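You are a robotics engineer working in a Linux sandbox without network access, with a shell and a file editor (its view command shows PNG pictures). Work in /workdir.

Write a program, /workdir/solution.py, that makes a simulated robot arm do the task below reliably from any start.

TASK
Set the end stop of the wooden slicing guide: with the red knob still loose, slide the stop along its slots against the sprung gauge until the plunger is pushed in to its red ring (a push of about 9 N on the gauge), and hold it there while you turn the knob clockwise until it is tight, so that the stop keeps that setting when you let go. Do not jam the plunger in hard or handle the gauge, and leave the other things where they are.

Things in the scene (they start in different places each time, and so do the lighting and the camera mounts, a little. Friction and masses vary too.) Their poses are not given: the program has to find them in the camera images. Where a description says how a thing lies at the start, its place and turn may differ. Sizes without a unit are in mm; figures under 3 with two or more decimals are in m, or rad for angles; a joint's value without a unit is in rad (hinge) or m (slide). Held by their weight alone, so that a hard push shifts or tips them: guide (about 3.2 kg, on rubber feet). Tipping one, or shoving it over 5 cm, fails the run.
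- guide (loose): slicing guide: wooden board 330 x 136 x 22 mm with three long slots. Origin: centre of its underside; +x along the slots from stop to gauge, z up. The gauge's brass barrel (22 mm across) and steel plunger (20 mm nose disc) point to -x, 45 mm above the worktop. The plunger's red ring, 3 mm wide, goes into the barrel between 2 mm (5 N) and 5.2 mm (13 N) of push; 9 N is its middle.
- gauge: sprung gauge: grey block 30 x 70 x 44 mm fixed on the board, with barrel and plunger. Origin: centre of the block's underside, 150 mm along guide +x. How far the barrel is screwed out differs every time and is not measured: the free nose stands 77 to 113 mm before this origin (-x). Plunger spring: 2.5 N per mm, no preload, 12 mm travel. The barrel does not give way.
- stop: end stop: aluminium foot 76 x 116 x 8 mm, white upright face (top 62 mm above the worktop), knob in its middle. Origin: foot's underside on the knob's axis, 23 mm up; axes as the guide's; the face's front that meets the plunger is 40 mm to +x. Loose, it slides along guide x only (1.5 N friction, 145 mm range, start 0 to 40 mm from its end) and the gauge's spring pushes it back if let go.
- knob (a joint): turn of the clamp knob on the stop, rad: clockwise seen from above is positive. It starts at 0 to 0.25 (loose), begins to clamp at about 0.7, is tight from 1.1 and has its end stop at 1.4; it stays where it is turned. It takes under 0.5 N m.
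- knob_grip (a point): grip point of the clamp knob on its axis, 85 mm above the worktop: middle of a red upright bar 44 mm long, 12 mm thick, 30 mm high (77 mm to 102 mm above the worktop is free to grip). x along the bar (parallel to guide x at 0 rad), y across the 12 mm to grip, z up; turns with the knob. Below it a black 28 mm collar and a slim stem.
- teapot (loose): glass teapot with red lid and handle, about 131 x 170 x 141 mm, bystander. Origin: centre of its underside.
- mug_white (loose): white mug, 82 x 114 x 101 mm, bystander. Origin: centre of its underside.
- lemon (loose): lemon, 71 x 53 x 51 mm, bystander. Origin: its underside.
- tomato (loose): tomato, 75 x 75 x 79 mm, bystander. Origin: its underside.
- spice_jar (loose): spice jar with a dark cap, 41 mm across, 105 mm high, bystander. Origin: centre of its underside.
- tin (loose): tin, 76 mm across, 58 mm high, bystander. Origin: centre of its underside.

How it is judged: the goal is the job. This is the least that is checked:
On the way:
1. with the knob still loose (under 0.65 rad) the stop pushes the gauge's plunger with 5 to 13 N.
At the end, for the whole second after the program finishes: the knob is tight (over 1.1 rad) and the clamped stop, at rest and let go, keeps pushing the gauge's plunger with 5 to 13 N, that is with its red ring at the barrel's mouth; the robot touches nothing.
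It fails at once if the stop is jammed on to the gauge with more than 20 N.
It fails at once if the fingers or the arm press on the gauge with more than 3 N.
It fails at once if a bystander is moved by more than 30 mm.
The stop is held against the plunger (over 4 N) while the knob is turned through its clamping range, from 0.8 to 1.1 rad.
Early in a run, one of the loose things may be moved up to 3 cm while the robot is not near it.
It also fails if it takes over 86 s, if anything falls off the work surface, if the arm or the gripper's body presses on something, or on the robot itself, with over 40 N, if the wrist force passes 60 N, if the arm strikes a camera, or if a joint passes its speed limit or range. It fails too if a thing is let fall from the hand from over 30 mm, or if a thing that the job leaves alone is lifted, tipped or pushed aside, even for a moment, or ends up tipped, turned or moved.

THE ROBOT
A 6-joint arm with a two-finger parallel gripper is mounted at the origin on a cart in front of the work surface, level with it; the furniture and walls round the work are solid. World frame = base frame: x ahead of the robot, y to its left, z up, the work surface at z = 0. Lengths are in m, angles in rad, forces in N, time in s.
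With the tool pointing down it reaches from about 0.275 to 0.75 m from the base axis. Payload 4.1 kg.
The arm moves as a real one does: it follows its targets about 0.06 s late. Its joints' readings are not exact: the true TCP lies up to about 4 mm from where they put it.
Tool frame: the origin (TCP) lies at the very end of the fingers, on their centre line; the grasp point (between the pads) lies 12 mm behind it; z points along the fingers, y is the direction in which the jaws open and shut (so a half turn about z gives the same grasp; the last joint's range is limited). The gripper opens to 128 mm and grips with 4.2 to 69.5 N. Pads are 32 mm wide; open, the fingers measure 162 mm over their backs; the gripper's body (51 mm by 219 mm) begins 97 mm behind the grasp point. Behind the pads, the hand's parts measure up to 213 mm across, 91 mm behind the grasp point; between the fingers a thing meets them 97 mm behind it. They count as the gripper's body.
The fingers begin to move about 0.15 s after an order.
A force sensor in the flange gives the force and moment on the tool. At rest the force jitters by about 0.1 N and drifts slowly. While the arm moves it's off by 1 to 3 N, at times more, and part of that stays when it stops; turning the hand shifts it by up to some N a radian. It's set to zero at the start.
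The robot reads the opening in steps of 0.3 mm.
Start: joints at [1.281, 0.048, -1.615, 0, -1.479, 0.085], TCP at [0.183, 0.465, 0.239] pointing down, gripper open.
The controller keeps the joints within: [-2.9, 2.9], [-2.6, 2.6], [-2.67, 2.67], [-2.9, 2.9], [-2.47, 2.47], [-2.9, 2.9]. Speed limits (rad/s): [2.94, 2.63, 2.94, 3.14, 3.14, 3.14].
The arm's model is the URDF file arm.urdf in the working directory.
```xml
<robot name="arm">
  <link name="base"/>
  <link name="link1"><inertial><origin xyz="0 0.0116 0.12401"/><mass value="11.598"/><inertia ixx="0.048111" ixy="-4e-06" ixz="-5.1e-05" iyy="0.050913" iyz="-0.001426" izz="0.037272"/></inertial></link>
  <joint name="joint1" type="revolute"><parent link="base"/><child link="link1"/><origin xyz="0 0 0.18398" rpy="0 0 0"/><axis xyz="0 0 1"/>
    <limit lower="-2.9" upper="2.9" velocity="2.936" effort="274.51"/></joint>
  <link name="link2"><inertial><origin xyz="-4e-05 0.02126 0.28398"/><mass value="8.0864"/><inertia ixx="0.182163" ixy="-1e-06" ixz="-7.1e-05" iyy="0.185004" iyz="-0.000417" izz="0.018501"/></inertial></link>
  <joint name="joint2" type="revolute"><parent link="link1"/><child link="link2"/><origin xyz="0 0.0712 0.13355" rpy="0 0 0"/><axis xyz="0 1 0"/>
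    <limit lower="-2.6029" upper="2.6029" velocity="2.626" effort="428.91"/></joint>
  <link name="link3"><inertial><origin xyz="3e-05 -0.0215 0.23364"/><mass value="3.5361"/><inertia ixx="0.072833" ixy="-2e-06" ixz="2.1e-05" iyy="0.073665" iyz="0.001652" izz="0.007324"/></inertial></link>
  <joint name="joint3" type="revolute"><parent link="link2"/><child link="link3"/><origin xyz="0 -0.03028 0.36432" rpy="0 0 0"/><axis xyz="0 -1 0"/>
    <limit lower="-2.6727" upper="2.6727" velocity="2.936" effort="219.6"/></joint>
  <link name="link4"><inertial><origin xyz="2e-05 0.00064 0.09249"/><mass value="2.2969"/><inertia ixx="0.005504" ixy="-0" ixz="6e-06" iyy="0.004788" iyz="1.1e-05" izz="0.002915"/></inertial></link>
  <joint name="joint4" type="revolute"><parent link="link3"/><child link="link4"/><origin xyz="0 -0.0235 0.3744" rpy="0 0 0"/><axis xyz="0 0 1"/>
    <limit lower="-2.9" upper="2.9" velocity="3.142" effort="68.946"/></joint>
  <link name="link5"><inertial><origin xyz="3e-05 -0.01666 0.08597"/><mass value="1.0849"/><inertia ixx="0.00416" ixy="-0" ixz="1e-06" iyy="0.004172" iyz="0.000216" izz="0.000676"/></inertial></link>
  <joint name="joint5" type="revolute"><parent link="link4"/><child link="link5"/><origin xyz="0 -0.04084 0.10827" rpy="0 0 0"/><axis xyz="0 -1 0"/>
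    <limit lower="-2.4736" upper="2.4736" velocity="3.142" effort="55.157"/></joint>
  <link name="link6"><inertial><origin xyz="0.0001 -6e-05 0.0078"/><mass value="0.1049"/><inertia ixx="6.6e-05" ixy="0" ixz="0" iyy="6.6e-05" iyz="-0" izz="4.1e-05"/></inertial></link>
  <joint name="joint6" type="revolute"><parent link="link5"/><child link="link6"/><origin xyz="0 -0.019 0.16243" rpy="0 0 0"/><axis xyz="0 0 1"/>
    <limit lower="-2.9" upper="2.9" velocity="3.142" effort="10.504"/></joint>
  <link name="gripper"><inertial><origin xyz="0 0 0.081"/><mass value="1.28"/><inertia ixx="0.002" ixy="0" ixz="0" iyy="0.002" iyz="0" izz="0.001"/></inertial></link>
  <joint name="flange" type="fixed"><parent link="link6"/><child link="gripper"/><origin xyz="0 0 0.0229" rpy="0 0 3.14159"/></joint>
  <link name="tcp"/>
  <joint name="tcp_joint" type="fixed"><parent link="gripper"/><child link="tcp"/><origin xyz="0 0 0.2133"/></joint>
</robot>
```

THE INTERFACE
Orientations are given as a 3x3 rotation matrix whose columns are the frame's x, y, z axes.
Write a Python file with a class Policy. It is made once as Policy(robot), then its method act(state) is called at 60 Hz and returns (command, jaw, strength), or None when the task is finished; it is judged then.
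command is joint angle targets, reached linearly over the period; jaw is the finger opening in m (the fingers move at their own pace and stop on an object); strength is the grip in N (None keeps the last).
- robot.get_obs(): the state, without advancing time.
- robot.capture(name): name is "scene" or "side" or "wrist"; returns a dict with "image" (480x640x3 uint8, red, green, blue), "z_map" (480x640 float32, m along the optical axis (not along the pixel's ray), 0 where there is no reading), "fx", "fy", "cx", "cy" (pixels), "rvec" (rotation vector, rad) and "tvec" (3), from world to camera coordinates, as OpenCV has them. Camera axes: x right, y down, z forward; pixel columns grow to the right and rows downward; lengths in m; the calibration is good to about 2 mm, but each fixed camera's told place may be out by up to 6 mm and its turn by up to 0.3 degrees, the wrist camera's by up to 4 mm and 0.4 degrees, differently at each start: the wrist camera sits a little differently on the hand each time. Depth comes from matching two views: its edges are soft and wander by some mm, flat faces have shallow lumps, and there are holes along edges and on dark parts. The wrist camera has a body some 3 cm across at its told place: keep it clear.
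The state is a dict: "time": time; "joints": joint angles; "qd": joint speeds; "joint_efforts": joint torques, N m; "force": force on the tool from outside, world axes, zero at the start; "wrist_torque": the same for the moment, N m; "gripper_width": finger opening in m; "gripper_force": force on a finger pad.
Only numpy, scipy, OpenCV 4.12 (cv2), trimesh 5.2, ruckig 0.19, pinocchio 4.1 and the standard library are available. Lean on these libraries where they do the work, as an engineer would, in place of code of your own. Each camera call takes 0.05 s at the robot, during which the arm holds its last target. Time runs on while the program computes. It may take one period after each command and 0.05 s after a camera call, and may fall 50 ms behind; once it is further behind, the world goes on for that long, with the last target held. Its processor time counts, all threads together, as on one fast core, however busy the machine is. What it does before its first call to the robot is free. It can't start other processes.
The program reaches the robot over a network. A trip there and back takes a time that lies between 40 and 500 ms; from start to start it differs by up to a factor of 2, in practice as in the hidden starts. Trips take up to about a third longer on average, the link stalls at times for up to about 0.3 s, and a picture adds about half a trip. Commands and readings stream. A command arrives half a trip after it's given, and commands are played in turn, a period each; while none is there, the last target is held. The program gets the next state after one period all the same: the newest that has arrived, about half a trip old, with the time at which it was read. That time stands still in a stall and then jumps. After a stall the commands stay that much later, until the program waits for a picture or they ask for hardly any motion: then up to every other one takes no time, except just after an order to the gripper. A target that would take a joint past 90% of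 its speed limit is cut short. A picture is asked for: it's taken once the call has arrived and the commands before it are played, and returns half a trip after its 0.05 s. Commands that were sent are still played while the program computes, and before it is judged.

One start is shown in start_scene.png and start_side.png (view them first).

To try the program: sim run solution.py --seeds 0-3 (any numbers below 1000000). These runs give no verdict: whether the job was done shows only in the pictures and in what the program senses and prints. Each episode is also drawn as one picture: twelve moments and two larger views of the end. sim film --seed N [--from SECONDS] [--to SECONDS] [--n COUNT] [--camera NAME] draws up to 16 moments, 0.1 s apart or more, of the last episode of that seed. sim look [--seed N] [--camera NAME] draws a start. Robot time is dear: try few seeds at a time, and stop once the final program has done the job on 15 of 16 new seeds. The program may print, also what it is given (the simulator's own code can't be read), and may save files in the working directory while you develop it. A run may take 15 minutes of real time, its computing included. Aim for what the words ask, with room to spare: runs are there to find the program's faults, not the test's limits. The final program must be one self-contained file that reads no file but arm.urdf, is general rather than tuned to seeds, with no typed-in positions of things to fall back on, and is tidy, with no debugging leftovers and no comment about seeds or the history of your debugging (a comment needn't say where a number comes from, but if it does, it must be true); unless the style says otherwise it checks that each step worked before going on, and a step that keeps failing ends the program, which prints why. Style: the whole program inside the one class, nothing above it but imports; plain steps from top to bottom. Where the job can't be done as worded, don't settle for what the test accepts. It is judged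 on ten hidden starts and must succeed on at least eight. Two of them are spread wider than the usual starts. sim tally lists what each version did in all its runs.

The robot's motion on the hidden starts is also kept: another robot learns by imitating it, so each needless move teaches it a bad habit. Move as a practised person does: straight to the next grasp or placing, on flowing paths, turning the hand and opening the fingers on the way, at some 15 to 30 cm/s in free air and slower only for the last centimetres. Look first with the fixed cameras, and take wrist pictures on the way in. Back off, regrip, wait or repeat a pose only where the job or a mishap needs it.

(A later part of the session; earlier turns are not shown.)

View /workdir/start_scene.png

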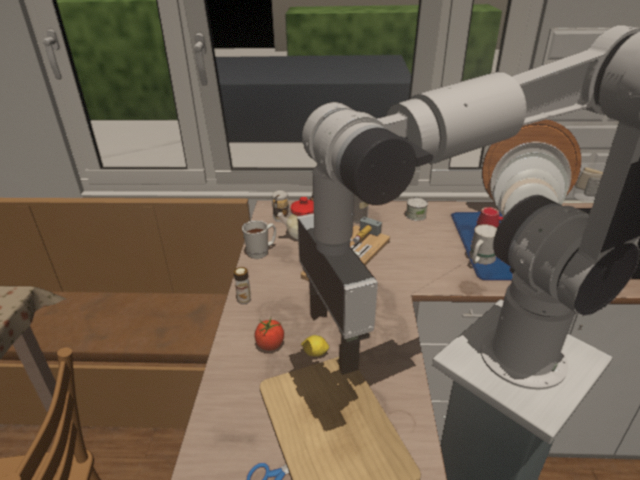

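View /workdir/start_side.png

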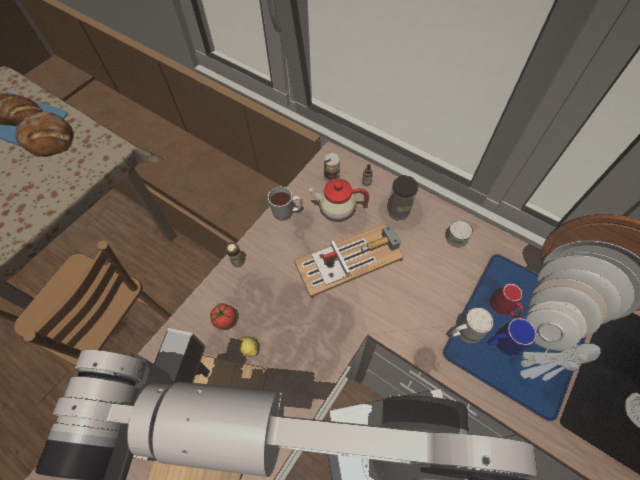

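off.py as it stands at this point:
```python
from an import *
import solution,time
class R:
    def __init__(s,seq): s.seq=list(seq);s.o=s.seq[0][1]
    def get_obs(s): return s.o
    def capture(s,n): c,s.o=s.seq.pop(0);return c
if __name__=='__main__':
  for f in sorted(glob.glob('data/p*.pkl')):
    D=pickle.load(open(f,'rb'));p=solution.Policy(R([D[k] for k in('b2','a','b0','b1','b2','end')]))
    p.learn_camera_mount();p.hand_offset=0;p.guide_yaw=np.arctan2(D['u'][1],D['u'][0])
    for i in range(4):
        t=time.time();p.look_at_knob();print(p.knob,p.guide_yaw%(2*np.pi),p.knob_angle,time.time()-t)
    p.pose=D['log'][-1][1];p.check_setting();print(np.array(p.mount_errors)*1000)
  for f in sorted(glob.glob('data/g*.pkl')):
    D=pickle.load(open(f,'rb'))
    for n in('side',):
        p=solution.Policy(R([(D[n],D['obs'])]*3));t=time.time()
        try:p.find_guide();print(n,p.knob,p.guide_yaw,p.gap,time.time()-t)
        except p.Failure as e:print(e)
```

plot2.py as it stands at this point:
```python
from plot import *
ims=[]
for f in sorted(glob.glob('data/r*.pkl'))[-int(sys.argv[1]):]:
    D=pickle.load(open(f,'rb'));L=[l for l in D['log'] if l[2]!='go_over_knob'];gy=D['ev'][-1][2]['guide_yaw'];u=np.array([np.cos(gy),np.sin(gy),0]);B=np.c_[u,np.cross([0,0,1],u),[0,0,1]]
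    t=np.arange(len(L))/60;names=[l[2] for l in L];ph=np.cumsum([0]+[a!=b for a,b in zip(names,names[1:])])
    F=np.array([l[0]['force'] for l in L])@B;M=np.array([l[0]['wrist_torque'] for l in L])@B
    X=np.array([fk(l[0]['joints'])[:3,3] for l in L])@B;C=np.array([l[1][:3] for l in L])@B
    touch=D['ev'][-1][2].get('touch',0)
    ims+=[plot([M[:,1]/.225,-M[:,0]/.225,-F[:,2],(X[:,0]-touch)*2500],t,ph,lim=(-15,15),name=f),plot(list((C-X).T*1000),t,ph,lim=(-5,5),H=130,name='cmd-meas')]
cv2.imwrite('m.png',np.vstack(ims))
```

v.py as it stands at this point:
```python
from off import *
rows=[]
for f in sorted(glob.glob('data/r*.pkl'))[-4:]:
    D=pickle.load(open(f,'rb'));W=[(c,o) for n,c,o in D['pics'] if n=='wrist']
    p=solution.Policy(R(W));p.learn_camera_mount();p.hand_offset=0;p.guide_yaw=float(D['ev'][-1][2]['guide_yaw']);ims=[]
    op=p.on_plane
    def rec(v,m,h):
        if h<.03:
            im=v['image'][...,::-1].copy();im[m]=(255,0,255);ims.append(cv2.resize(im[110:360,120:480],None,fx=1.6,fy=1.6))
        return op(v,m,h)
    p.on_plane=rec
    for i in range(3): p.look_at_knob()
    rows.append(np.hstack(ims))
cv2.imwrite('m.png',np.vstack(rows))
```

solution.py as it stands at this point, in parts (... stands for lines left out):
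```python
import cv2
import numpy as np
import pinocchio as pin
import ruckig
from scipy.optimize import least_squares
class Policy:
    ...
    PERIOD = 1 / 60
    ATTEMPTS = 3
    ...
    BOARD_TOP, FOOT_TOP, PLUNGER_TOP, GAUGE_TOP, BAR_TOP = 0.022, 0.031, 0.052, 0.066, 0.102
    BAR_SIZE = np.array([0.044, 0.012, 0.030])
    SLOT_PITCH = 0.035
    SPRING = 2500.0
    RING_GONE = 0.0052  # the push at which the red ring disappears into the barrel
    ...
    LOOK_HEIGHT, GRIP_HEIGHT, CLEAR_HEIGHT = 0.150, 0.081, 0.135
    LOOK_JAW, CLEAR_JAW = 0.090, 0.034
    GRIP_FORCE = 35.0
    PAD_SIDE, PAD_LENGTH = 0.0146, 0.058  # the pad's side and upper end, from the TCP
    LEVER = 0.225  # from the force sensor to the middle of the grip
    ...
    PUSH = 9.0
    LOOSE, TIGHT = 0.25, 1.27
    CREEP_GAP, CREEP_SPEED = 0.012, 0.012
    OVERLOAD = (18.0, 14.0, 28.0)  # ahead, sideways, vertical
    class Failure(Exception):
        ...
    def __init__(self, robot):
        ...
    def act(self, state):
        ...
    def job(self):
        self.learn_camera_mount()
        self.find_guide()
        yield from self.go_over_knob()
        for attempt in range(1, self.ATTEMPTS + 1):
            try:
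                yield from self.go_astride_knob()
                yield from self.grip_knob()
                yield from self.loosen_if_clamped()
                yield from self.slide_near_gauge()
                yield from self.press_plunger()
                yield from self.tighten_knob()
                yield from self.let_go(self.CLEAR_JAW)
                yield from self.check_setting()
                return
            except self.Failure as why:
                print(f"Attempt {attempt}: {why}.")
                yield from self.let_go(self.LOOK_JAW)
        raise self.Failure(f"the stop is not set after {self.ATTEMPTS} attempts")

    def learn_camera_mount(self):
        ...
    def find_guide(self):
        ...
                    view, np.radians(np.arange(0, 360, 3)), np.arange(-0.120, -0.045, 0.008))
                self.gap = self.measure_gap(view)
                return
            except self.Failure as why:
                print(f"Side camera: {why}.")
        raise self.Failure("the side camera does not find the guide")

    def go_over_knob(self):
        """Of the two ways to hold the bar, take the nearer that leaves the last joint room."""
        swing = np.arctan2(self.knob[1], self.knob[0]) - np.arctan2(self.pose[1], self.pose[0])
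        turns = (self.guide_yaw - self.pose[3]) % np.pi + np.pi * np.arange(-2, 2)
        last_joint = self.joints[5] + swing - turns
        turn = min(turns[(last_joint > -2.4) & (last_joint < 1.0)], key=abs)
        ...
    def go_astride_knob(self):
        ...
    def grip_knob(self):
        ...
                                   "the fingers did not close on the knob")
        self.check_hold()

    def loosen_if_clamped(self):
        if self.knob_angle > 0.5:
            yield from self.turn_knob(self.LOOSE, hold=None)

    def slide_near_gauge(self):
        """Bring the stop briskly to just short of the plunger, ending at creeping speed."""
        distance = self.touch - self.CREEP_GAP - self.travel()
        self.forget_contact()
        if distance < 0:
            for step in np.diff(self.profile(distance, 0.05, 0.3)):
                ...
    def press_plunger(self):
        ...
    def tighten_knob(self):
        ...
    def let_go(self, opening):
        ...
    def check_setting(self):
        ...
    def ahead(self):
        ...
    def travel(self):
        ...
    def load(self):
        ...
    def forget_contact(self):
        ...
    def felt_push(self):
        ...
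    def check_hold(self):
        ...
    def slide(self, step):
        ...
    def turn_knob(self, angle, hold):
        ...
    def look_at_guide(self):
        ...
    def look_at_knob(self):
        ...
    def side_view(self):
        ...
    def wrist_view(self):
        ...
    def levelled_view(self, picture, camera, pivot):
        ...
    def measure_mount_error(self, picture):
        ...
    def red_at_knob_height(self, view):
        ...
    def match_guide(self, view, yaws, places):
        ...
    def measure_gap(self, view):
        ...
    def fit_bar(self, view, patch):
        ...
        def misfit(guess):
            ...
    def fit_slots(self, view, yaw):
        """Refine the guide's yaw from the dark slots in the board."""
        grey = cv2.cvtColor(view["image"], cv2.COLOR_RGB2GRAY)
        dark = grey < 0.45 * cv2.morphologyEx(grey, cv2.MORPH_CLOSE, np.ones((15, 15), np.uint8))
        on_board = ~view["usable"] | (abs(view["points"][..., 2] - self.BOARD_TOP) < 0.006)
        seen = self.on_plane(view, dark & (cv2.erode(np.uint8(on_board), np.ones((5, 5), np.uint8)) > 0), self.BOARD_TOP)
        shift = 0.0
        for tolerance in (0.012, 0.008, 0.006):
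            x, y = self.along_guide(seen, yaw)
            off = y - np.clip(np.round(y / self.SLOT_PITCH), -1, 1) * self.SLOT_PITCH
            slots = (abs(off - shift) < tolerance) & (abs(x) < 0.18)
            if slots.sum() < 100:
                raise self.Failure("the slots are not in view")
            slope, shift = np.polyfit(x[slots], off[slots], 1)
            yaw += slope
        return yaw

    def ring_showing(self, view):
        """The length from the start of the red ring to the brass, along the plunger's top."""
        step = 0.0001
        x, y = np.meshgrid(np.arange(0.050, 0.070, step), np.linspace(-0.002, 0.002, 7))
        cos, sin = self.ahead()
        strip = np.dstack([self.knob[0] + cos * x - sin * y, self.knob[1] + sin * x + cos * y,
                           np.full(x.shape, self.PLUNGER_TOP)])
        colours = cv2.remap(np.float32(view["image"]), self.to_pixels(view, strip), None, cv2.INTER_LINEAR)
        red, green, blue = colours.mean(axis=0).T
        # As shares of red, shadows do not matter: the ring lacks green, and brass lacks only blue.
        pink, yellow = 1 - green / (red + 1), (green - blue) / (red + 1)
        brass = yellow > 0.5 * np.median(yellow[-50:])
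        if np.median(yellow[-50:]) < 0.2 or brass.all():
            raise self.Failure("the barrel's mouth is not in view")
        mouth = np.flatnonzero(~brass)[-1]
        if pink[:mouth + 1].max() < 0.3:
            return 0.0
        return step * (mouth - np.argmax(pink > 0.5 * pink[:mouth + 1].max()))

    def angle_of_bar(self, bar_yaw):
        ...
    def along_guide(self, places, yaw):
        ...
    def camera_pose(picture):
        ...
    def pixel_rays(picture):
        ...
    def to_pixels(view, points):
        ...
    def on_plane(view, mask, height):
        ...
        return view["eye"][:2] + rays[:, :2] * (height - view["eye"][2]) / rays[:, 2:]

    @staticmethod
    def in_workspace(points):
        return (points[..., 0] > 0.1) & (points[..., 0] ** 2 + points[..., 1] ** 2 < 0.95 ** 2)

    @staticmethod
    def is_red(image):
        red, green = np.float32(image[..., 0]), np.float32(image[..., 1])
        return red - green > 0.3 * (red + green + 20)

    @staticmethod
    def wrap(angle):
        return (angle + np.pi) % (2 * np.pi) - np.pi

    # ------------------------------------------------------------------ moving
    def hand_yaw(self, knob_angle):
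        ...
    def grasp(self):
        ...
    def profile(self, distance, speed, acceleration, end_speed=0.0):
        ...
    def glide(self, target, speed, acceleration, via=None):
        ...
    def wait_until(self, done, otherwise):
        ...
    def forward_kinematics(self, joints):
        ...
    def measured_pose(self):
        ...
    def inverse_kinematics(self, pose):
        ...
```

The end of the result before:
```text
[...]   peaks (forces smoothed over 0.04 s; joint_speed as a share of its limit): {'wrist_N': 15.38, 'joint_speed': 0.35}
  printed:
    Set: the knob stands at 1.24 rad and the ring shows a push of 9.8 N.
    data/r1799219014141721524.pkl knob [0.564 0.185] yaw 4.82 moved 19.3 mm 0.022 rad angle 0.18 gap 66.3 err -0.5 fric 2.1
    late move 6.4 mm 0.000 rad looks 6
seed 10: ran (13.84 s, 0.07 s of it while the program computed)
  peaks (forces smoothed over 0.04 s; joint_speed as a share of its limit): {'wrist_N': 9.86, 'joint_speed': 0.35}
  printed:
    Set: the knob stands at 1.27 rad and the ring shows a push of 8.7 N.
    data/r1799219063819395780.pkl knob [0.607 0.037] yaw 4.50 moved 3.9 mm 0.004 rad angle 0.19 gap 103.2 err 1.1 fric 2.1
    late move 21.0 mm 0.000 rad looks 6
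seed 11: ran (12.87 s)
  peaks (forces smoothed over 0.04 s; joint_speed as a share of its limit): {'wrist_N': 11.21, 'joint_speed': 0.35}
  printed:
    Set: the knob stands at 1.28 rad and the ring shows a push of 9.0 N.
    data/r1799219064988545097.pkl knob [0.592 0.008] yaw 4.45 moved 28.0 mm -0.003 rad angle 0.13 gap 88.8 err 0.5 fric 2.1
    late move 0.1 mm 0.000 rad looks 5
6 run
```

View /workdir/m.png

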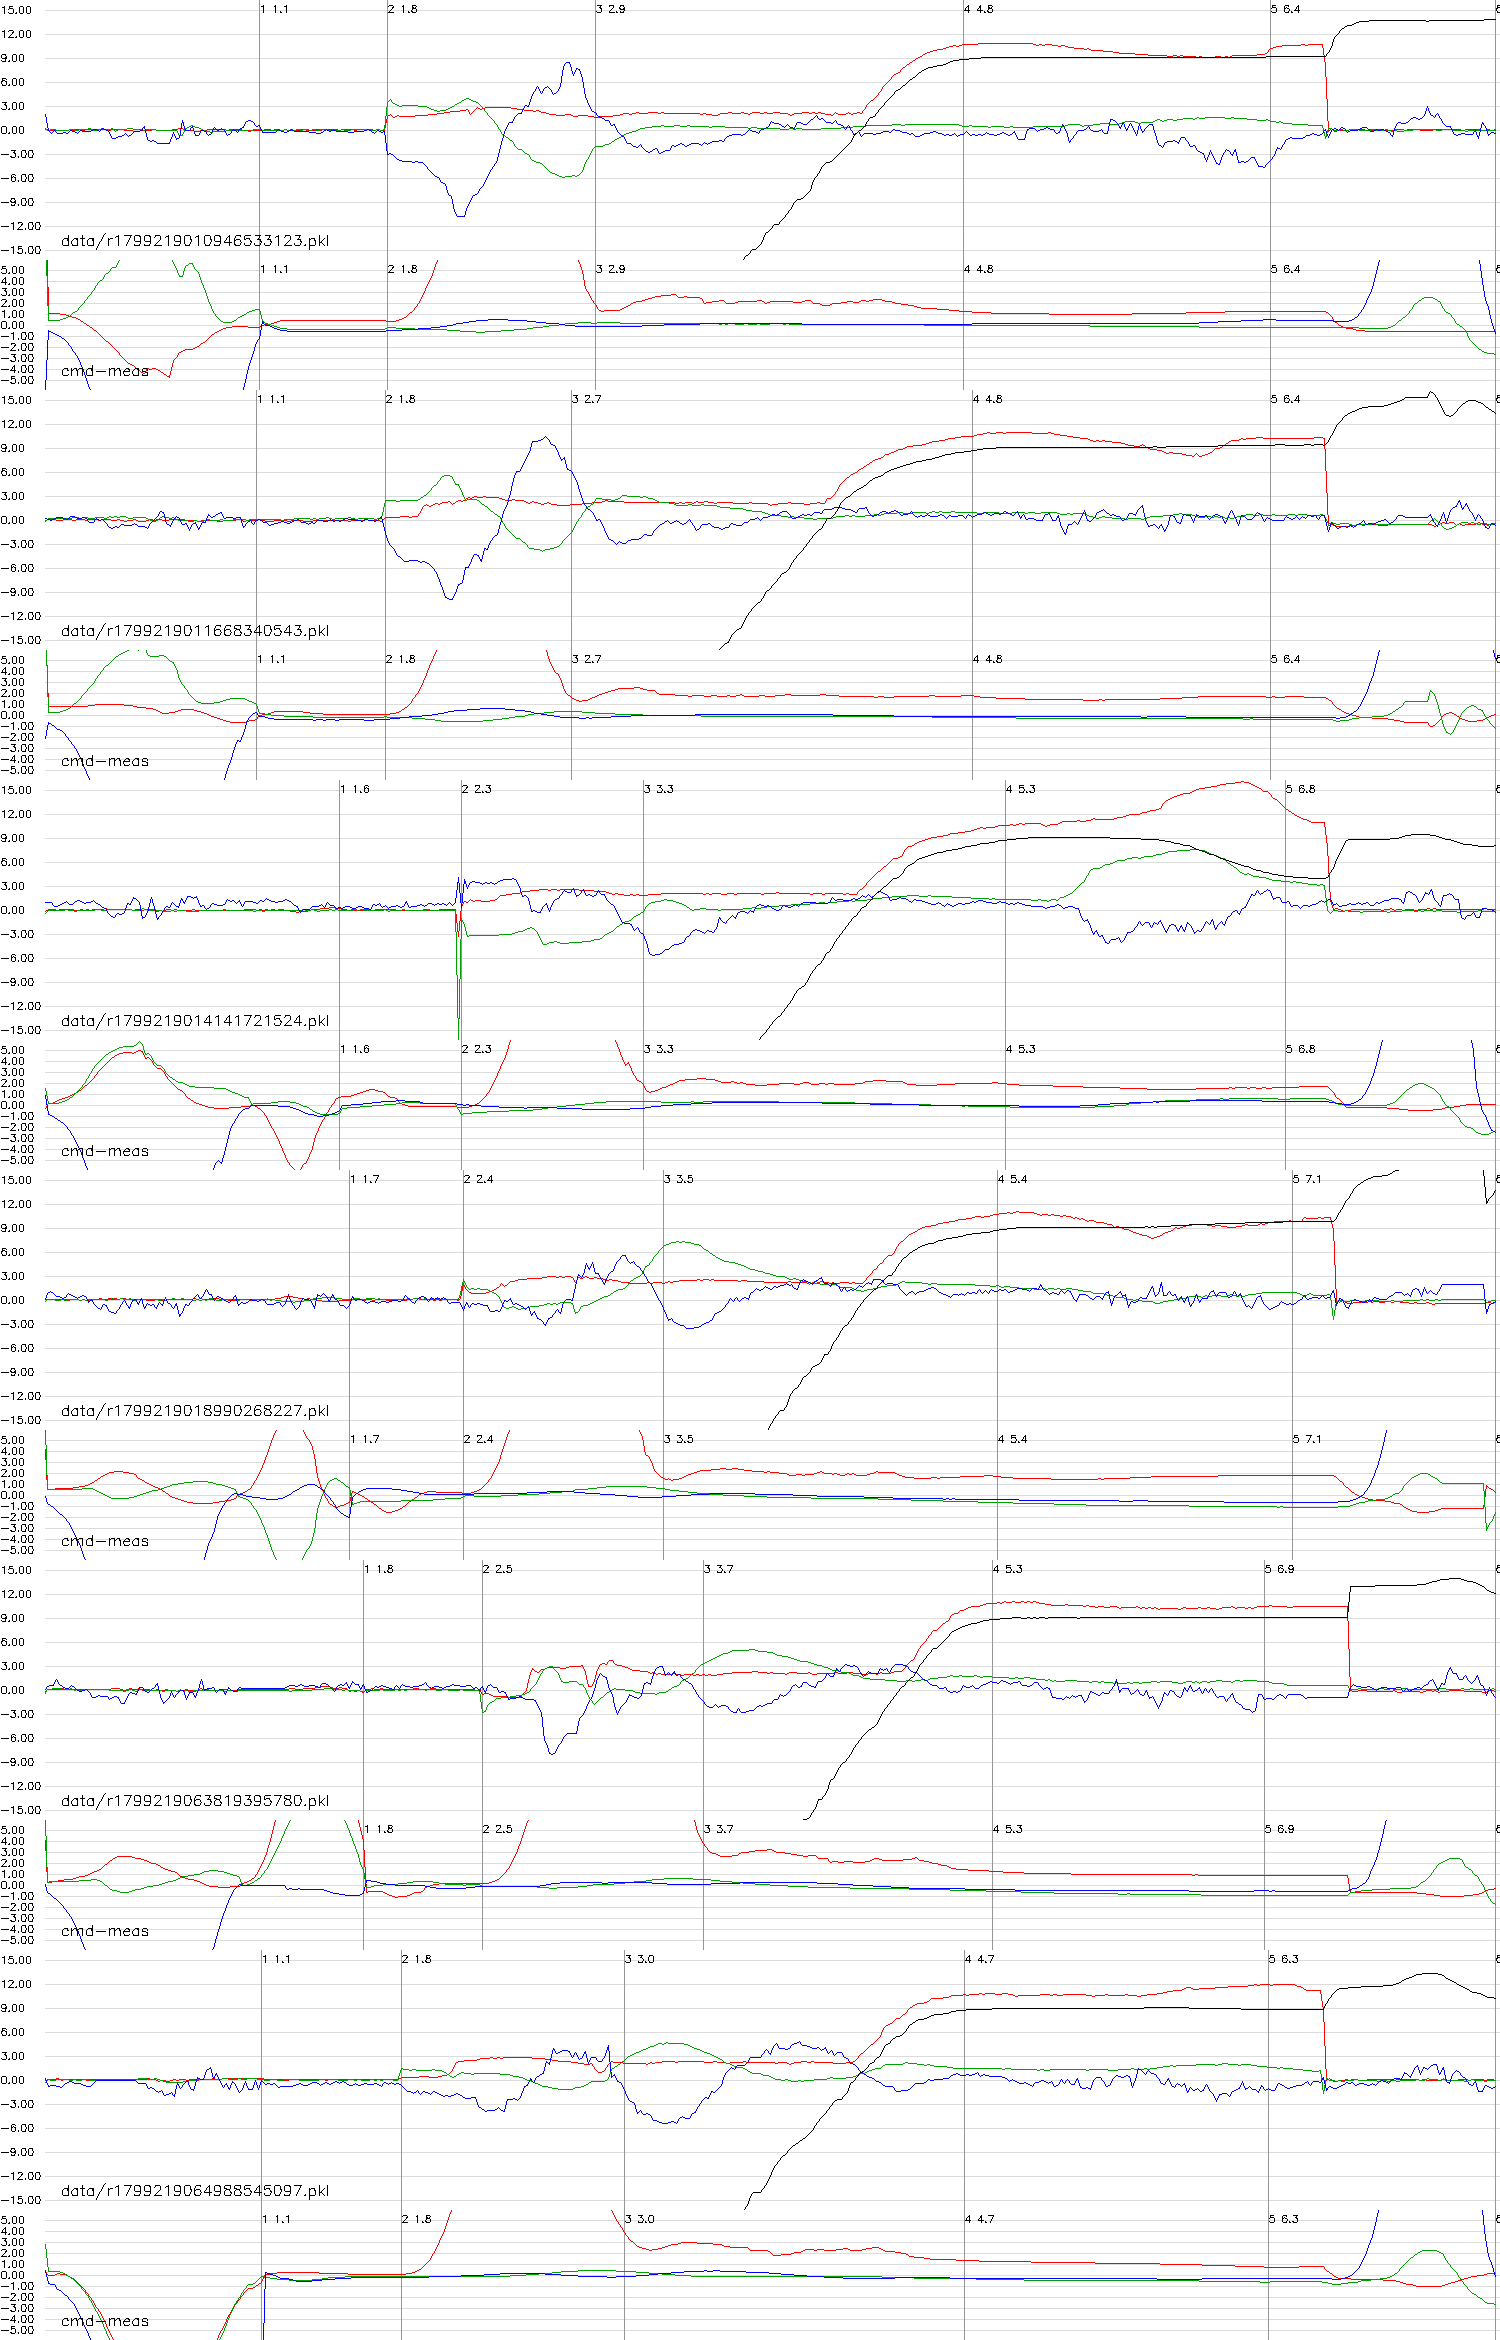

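```bash
cd /workdir; cat > v.py <<'E'
from off import *
import sys
rows=[]
for f in sys.argv[1:]:
    D=pickle.load(open(f,'rb'));W=[(c,o) for n,c,o in D['pics'] if n=='wrist']
    p=solution.Policy(R(W));p.learn_camera_mount();p.hand_offset=0;p.guide_yaw=float(D['ev'][-1][2]['guide_yaw']);ims=[];i2=[]
    op=p.on_plane
    def rec(v,m,h):
        if h>.03:
            im=v['image'][...,::-1].copy();i2.append(cv2.resize(im[200:360,220:360],None,fx=3,fy=3));im[m]=(255,0,255);ims.append(cv2.resize(im[200:360,220:360],None,fx=3,fy=3))
            I=v['image'][cv2.dilate(np.uint8(m),np.ones((3,3)))>0];print(np.percentile(I,[10,50,90],axis=0).ravel())
        return op(v,m,h)
    p.on_plane=rec
    for c,o in W[1:]: p.pose=fk(o['joints'])[:3,3];print(p.look_at_knob()[1],p.knob)
    rows+=[np.hstack(i2),np.hstack(ims)]
cv2.imwrite('m.png',np.vstack(rows))
E
python v.py data/r1799219014141721524.pkl
```

View /workdir/m.png

```text
[142.  71.  67. 152.  75.  71. 169.  79.  75.]
0.18259705432704543 [0.5814 0.1765]
[118.  51.  46. 138.  57.  54. 230.  80.  76.]
0.19577714522788003 [0.5809 0.1841]
[111.  49.  46. 136.  54.  51. 150.  68.  65.]
0.17298114611440063 [0.5809 0.1829]
[126.  53.  50. 208.  66.  62. 222.  79.  75.]
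1.2383472467052181 [0.588  0.1171]
```

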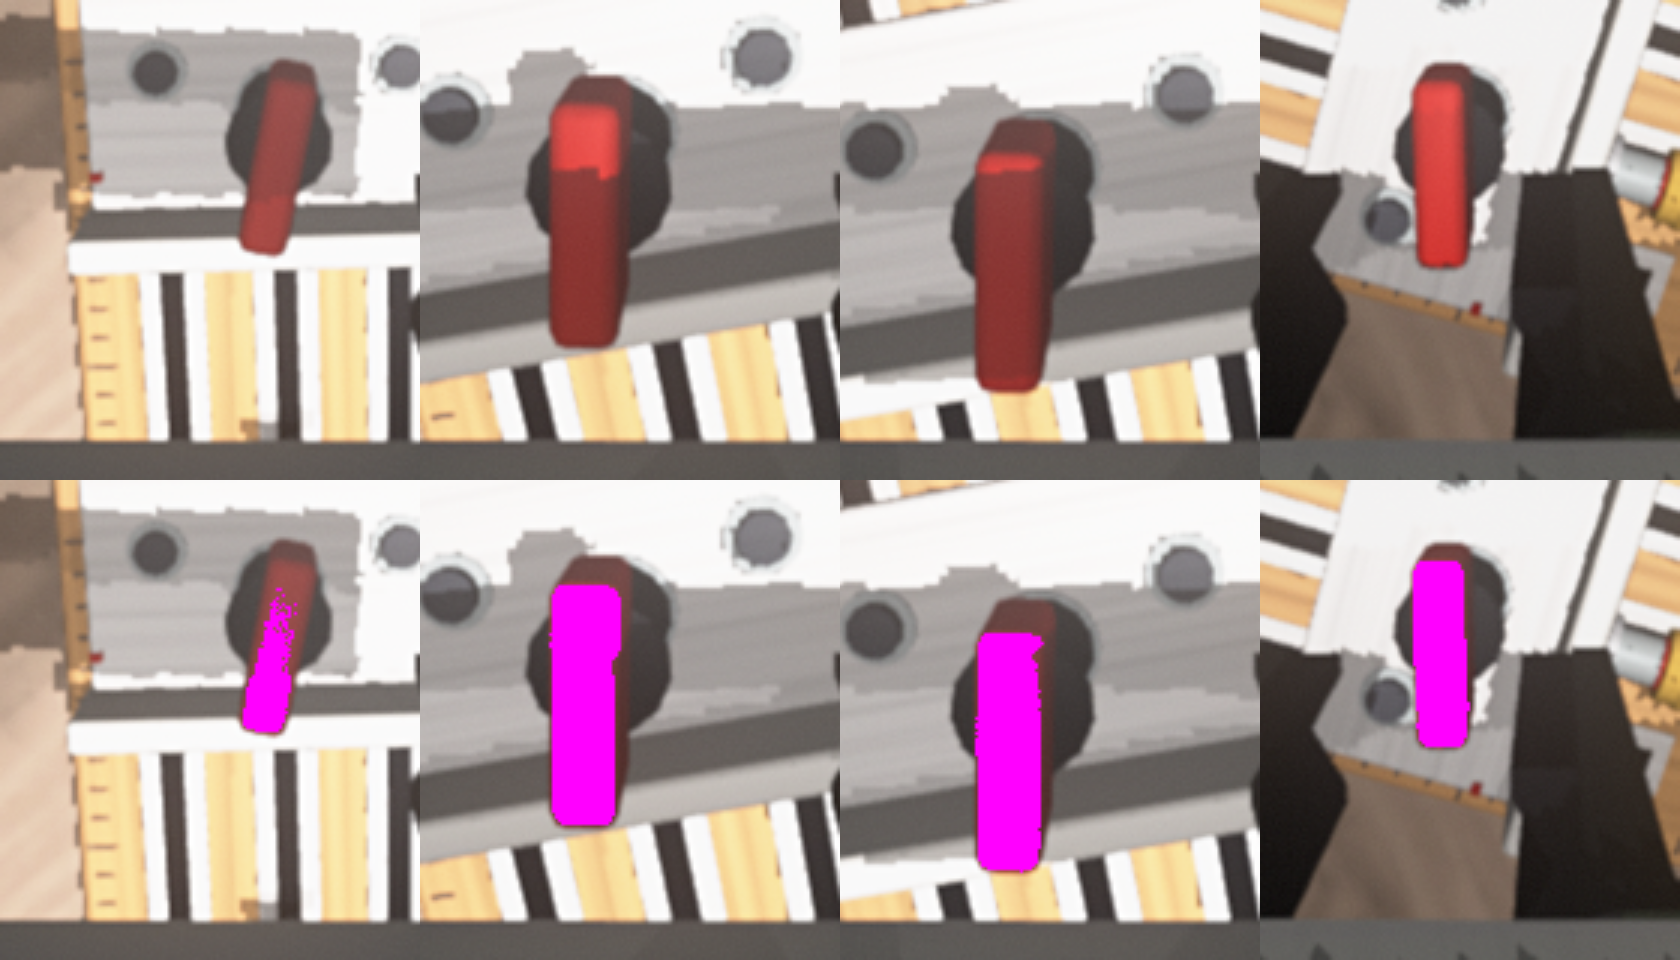

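```bash
cd /workdir; python - <<'E'
import re
s=open('solution.py').read()
def rep(a,b):
    global s
    assert s.count(a)==1,a
    s=s.replace(a,b)
rep('''    def is_red(image):
        red, green = np.float32(image[..., 0]), np.float32(image[..., 1])
        return red - green > 0.3 * (red + green + 20)
''','''    def redness(colours):
        """High for red only: wood and brass score none, and white glare does not change it."""
        red, green, blue = np.moveaxis(np.float32(colours), -1, 0)
        return red - green - abs(green - blue)

    def is_red(self, image):
        redness = cv2.GaussianBlur(self.redness(image), (3, 3), 0.6)
        red = redness > np.maximum(15, 0.4 * cv2.dilate(redness, np.ones((3, 3), np.uint8)))
        return cv2.morphologyEx(np.uint8(red), cv2.MORPH_CLOSE, np.ones((3, 3), np.uint8)) > 0
''')
rep('''        red, green, blue = colours.mean(axis=0).T
        # As shares of red, shadows do not matter: the ring lacks green, and brass lacks only blue.
        pink, yellow = 1 - green / (red + 1), (green - blue) / (red + 1)
''','''        colours = colours.mean(axis=0)
        light = colours[:, 0] + 1  # dividing by it takes out the shadows
        pink, yellow = self.redness(colours) / light, (colours[:, 1] - colours[:, 2]) / light
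''')
rep('< 0.2 or brass','< 0.15 or brass');rep('.max() < 0.3:','.max() < 0.1:')
open('solution.py','w').write(s)
E
cat > v.py <<'E'
from off import *
import sys
ims=[]
for f in sorted(glob.glob('data/r*.pkl'))[4:]:
    D=pickle.load(open(f,'rb'));W=[(c,o) for n,c,o in D['pics'] if n=='wrist']
    p=solution.Policy(R(W));p.learn_camera_mount();p.hand_offset=0;p.guide_yaw=float(D['ev'][-1][2]['guide_yaw'])
    op=p.on_plane;M=[]
    def rec(v,m,h):
        M.append(m);return op(v,m,h)
    p.on_plane=rec;out=[];K=[]
    for c,o in W[1:]:
        p.pose=fk(o['joints'])[:3,3];v,a=p.look_at_knob();K.append(p.knob)
        box=p.BAR_SIZE*[[a,b,c] for a in (-0.5, 0.5) for b in (-0.5, 0.5) for c in (-1, 0)]
        H=cv2.convexHull(p.to_pixels(v,box@pin.exp3(np.array([0,0,p.guide_yaw-a])).T+[*p.knob,.102]))
        out.append('%.3f/%.2f'%(a,M[-1].sum()/cv2.contourArea(H)))
        cx,cy=H.mean(0)[0].astype(int);im=c['image'][...,::-1].copy();e=M[-1]&~(cv2.erode(np.uint8(M[-1]),np.ones((3,3)))>0);im[e]=(0,255,0)
        ims.append(cv2.resize(im[cy-65:cy+65,cx-30:cx+30],None,fx=2.5,fy=2.5,interpolation=0))
    E={e[0]:e for e in D['ev']};u=p.ahead();B=np.array([u,[-u[1],u[0]]])
    q=solution.Policy(R([(c,o) for n,c,o in D['pics'] if n=='side']*3));q.find_guide()
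    print(f[-9:-4],out,'hover-grip',(B@(K[0]-K[-2])*1000).round(1),'used-new',(B@(E['slide_near_gauge'][2]['knob']-K[-2])*1000).round(1),'ring %.1f'%(13-2500*p.ring_showing(v)),'side',((q.knob-E['go_over_knob'][2]['knob'])*1000).round(1),'%.1f'%(1000*(q.gap-E['go_over_knob'][2]['gap'])))
while len(ims)%13:ims.append(ims[0]*0)
cv2.imwrite('m.png',np.vstack([np.hstack(ims[i:i+13]) for i in range(0,len(ims),13)]))
E
python v.py
```

View /workdir/m.png

```text
23196 ['0.212/0.95', '0.212/0.68', '0.218/0.90', '1.279/0.93'] hover-grip [-23.3  -9.6] used-new [ 0.1 -0.1] ring 8.8 side [-0.1 -0.3] 0.0
66911 ['0.154/0.97', '0.159/0.78', '0.164/0.93', '1.270/0.95'] hover-grip [-16.6  -5.8] used-new [-0.2  0.1] ring 9.2 side [0.6 1.3] 0.0
19884 ['0.148/0.94', '0.147/0.62', '0.150/0.92', '1.268/0.93'] hover-grip [-18.7  -7.2] used-new [ 0.3 -0.3] ring 7.7 side [-0.7  1.1] 0.0
08384 ['0.126/0.90', '0.131/0.82', '0.127/0.88', '1.287/0.90'] hover-grip [ 0.3 28.7] used-new [ 0.1 -0.1] ring 9.2 side [0.1 0.3] 0.1
33123 ['0.108/0.95', '0.126/0.92', '1.283/0.91'] hover-grip [-0.4  0.1] used-new [0. 0.] ring 8.5 side [-0.5  0.3] -0.5
40543 ['0.162/0.92', '0.182/0.91', '1.282/0.90'] hover-grip [-0.3  0. ] used-new [-0.1  0.1] ring 9.0 side [ 1.4 -0.3] 1.4
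21524 ['0.212/0.94', '0.221/0.93', '0.217/0.91', '1.272/0.90'] hover-grip [-0.3  0.3] used-new [ 3.1 -1.6] ring 9.5 side [-6.1  0.4] 0.5
68227 ['0.015/0.93', '0.011/0.76', '0.008/0.91', '1.273/0.92'] hover-grip [-10.5  12.1] used-new [-0.2  0. ] ring 8.5 side [-1.1 -0. ] 0.0
95780 ['0.183/0.93', '0.178/0.74', '0.185/0.91', '1.275/0.92'] hover-grip [-18.5 -10.4] used-new [-0.1  0. ] ring 8.8 side [-4.5  3.5] 0.2
45097 ['0.129/0.89', '0.131/0.90', '1.282/0.92'] hover-grip [-0.   0.1] used-new [ 0.1 -0. ] ring 8.8 side [-0.3  0.3] -0.2
```

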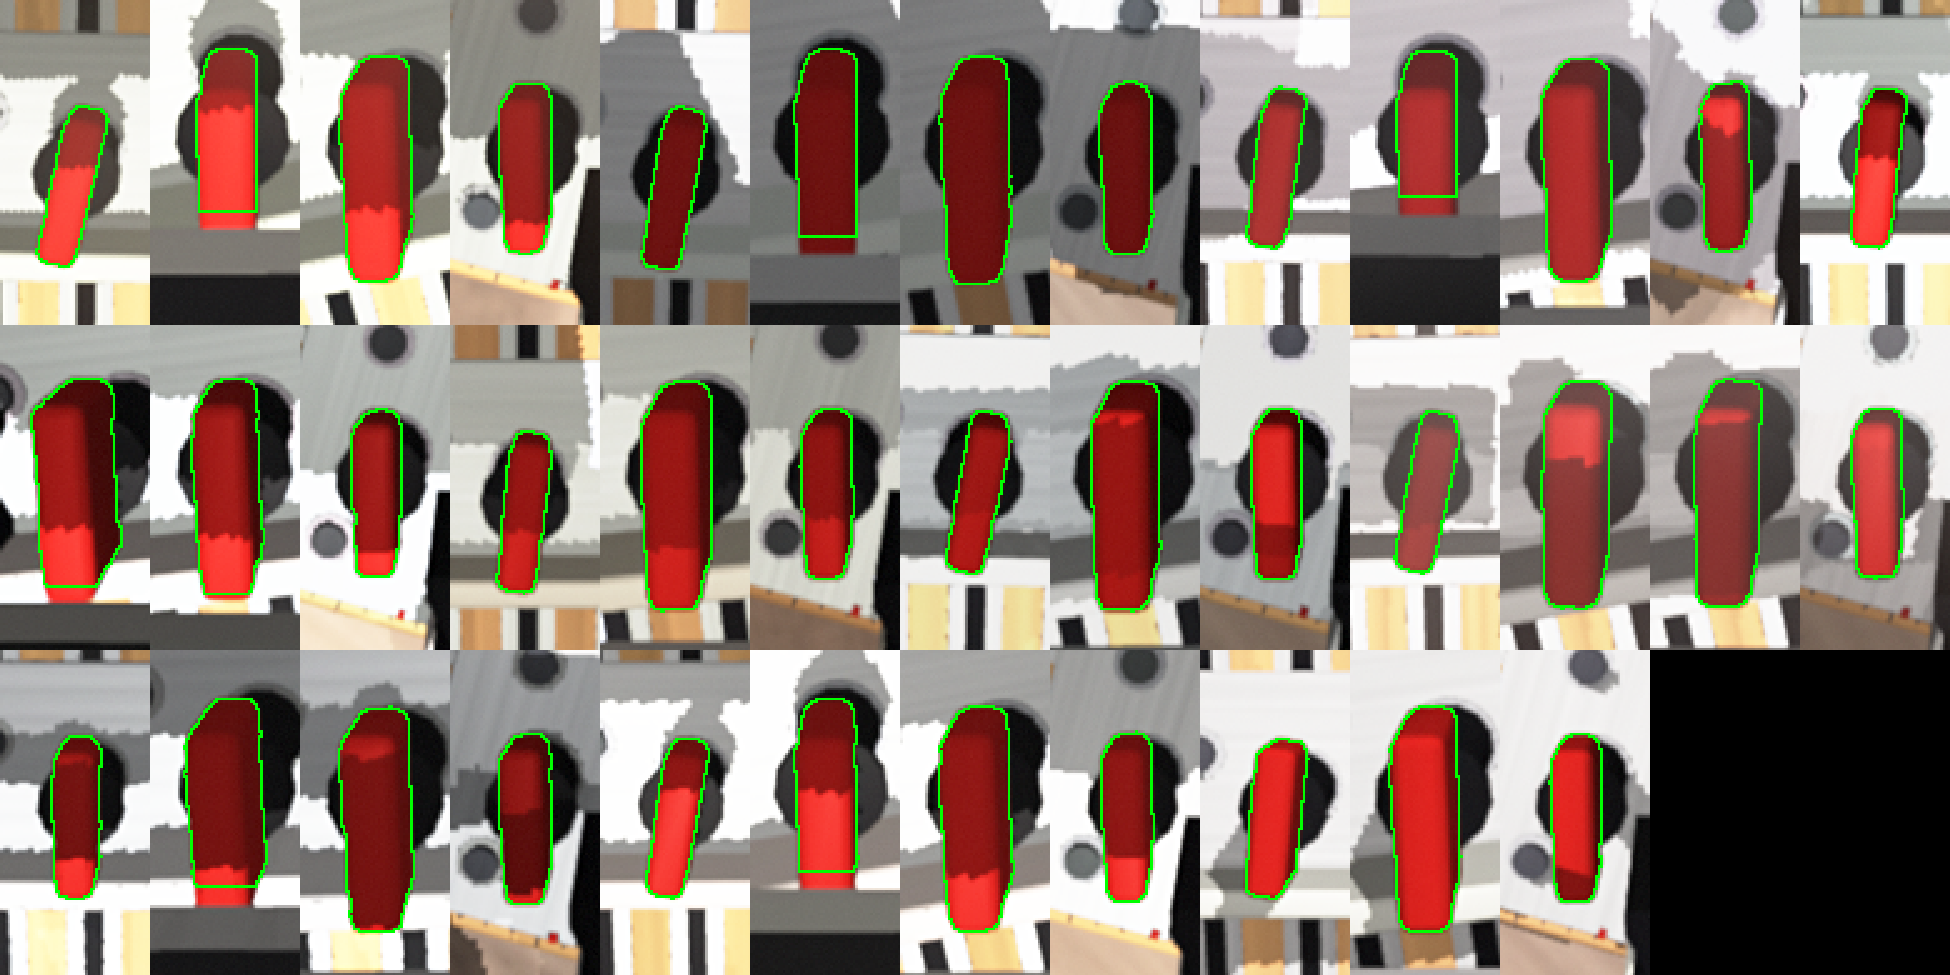

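```bash
cd /workdir; python - <<'E'
s=open('solution.py').read()
def rep(a,b):
    global s
    assert s.count(a)==1,a
    s=s.replace(a,b)
rep('grey < 0.45 *','grey < 0.55 *')
rep('''            if slots.sum() < 100:
                raise self.Failure("the slots are not in view")
''','''            if slots.sum() < 100 or np.std(x[slots]) < 0.02:
                break
''')
rep('''"""Refine the guide's yaw from the dark slots in the board."""''','''"""Refine the guide's yaw from the dark slots in the board, if enough of them shows."""''')
rep('''        for name in''' if False else '''        seen = self.on_plane(view, dark & (cv2.erode(np.uint8(on_board), np.ones((5, 5), np.uint8)) > 0), self.BOARD_TOP)
''','''        on_board = cv2.erode(np.uint8(on_board), np.ones((5, 5), np.uint8)) > 0
        seen = self.on_plane(view, dark & on_board, self.BOARD_TOP)
''')
open('solution.py','w').write(s)
E
mk(){ cat solution.py devtail.txt > $1; cat >> $1; }
mk fa.py <<'E'
    PUSH=4.5
    def let_go(s,o):
        s.PUSH=9.0; yield from super().let_go(o)
E
mk fb.py <<'E'
    def go_over_knob(s):
        s.hand_offset=-2*np.pi
        yield from s.glide([*s.knob, s.LOOK_HEIGHT, s.hand_yaw(0.0)], 0.28, 0.6)
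E
mk fc.py <<'E'
    def go_over_knob(s):
        g=s.glide; s.glide=lambda t,sp,a,via=None: g(t,sp*1.7,a*2.2,via)
        yield from super().go_over_knob(); s.glide=g
E
sim run fa.py --seeds 9; sim run fb.py --seeds 4; sim run fc.py --seeds 5; python plot2.py 3; cp m.png m2.png
for s in $(seq 200 223); do sim look --seed $s --camera side; done | awk '{print $2}' > l.txt
python -c "
import cv2,numpy as np
I=[cv2.imread(f.strip())[130:430,160:480] for f in open('l.txt')]
cv2.imwrite('m.png',np.vstack([np.hstack(I[i:i+6]) for i in range(0,24,6)]))"
```

View /workdir/m2.png

View /workdir/m.png

```text
seed 9: ran (21.89 s, 0.18 s of it while the program computed)
  peaks (forces smoothed over 0.04 s; joint_speed as a share of its limit): {'wrist_N': 12.45, 'joint_speed': 0.35}
  printed:
    Attempt 1: the ring shows a push of 4.7 N.
    Set: the knob stands at 1.27 rad and the ring shows a push of 8.5 N.
    data/r1799219256433087579.pkl knob [0.558 0.185] yaw 4.87 moved 24.7 mm -0.030 rad angle 0.21 gap 66.8 err 0.5 fric 2.2
    late move 0.5 mm 0.000 rad looks 8
seed 9 drawn, picture: /workdir/pics/film_24_9.png
1 run
seed 4: ran (12.46 s, 0.05 s of it while the program computed)
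  peaks (forces smoothed over 0.04 s; joint_speed as a share of its limit): {'wrist_N': 12.92, 'joint_speed': 0.38}
  printed:
    Set: the knob stands at 1.26 rad and the ring shows a push of 7.5 N.
    data/r1799219306778092718.pkl knob [0.369 0.201] yaw 5.45 moved 1.5 mm -0.011 rad angle 0.13 gap 106.1 err 0.7 fric 1.9
    late move 19.0 mm 0.000 rad looks 6
seed 4 drawn, picture: /workdir/pics/film_25_4.png
1 run
seed 5: ran (12.87 s)
  peaks (forces smoothed over 0.04 s; joint_speed as a share of its limit): {'wrist_N': 13.01, 'joint_speed': 0.35}
  printed:
    Set: the knob stands at 1.28 rad and the ring shows a push of 10.0 N.
    data/r1799219357533511464.pkl knob [0.638 0.051] yaw 4.35 moved 0.5 mm -0.002 rad angle 0.12 gap 112.3 err 0.3 fric 2.5
    late move 1.4 mm 0.000 rad looks 6
seed 5 drawn, picture: /workdir/pics/film_26_5.png
1 run
```

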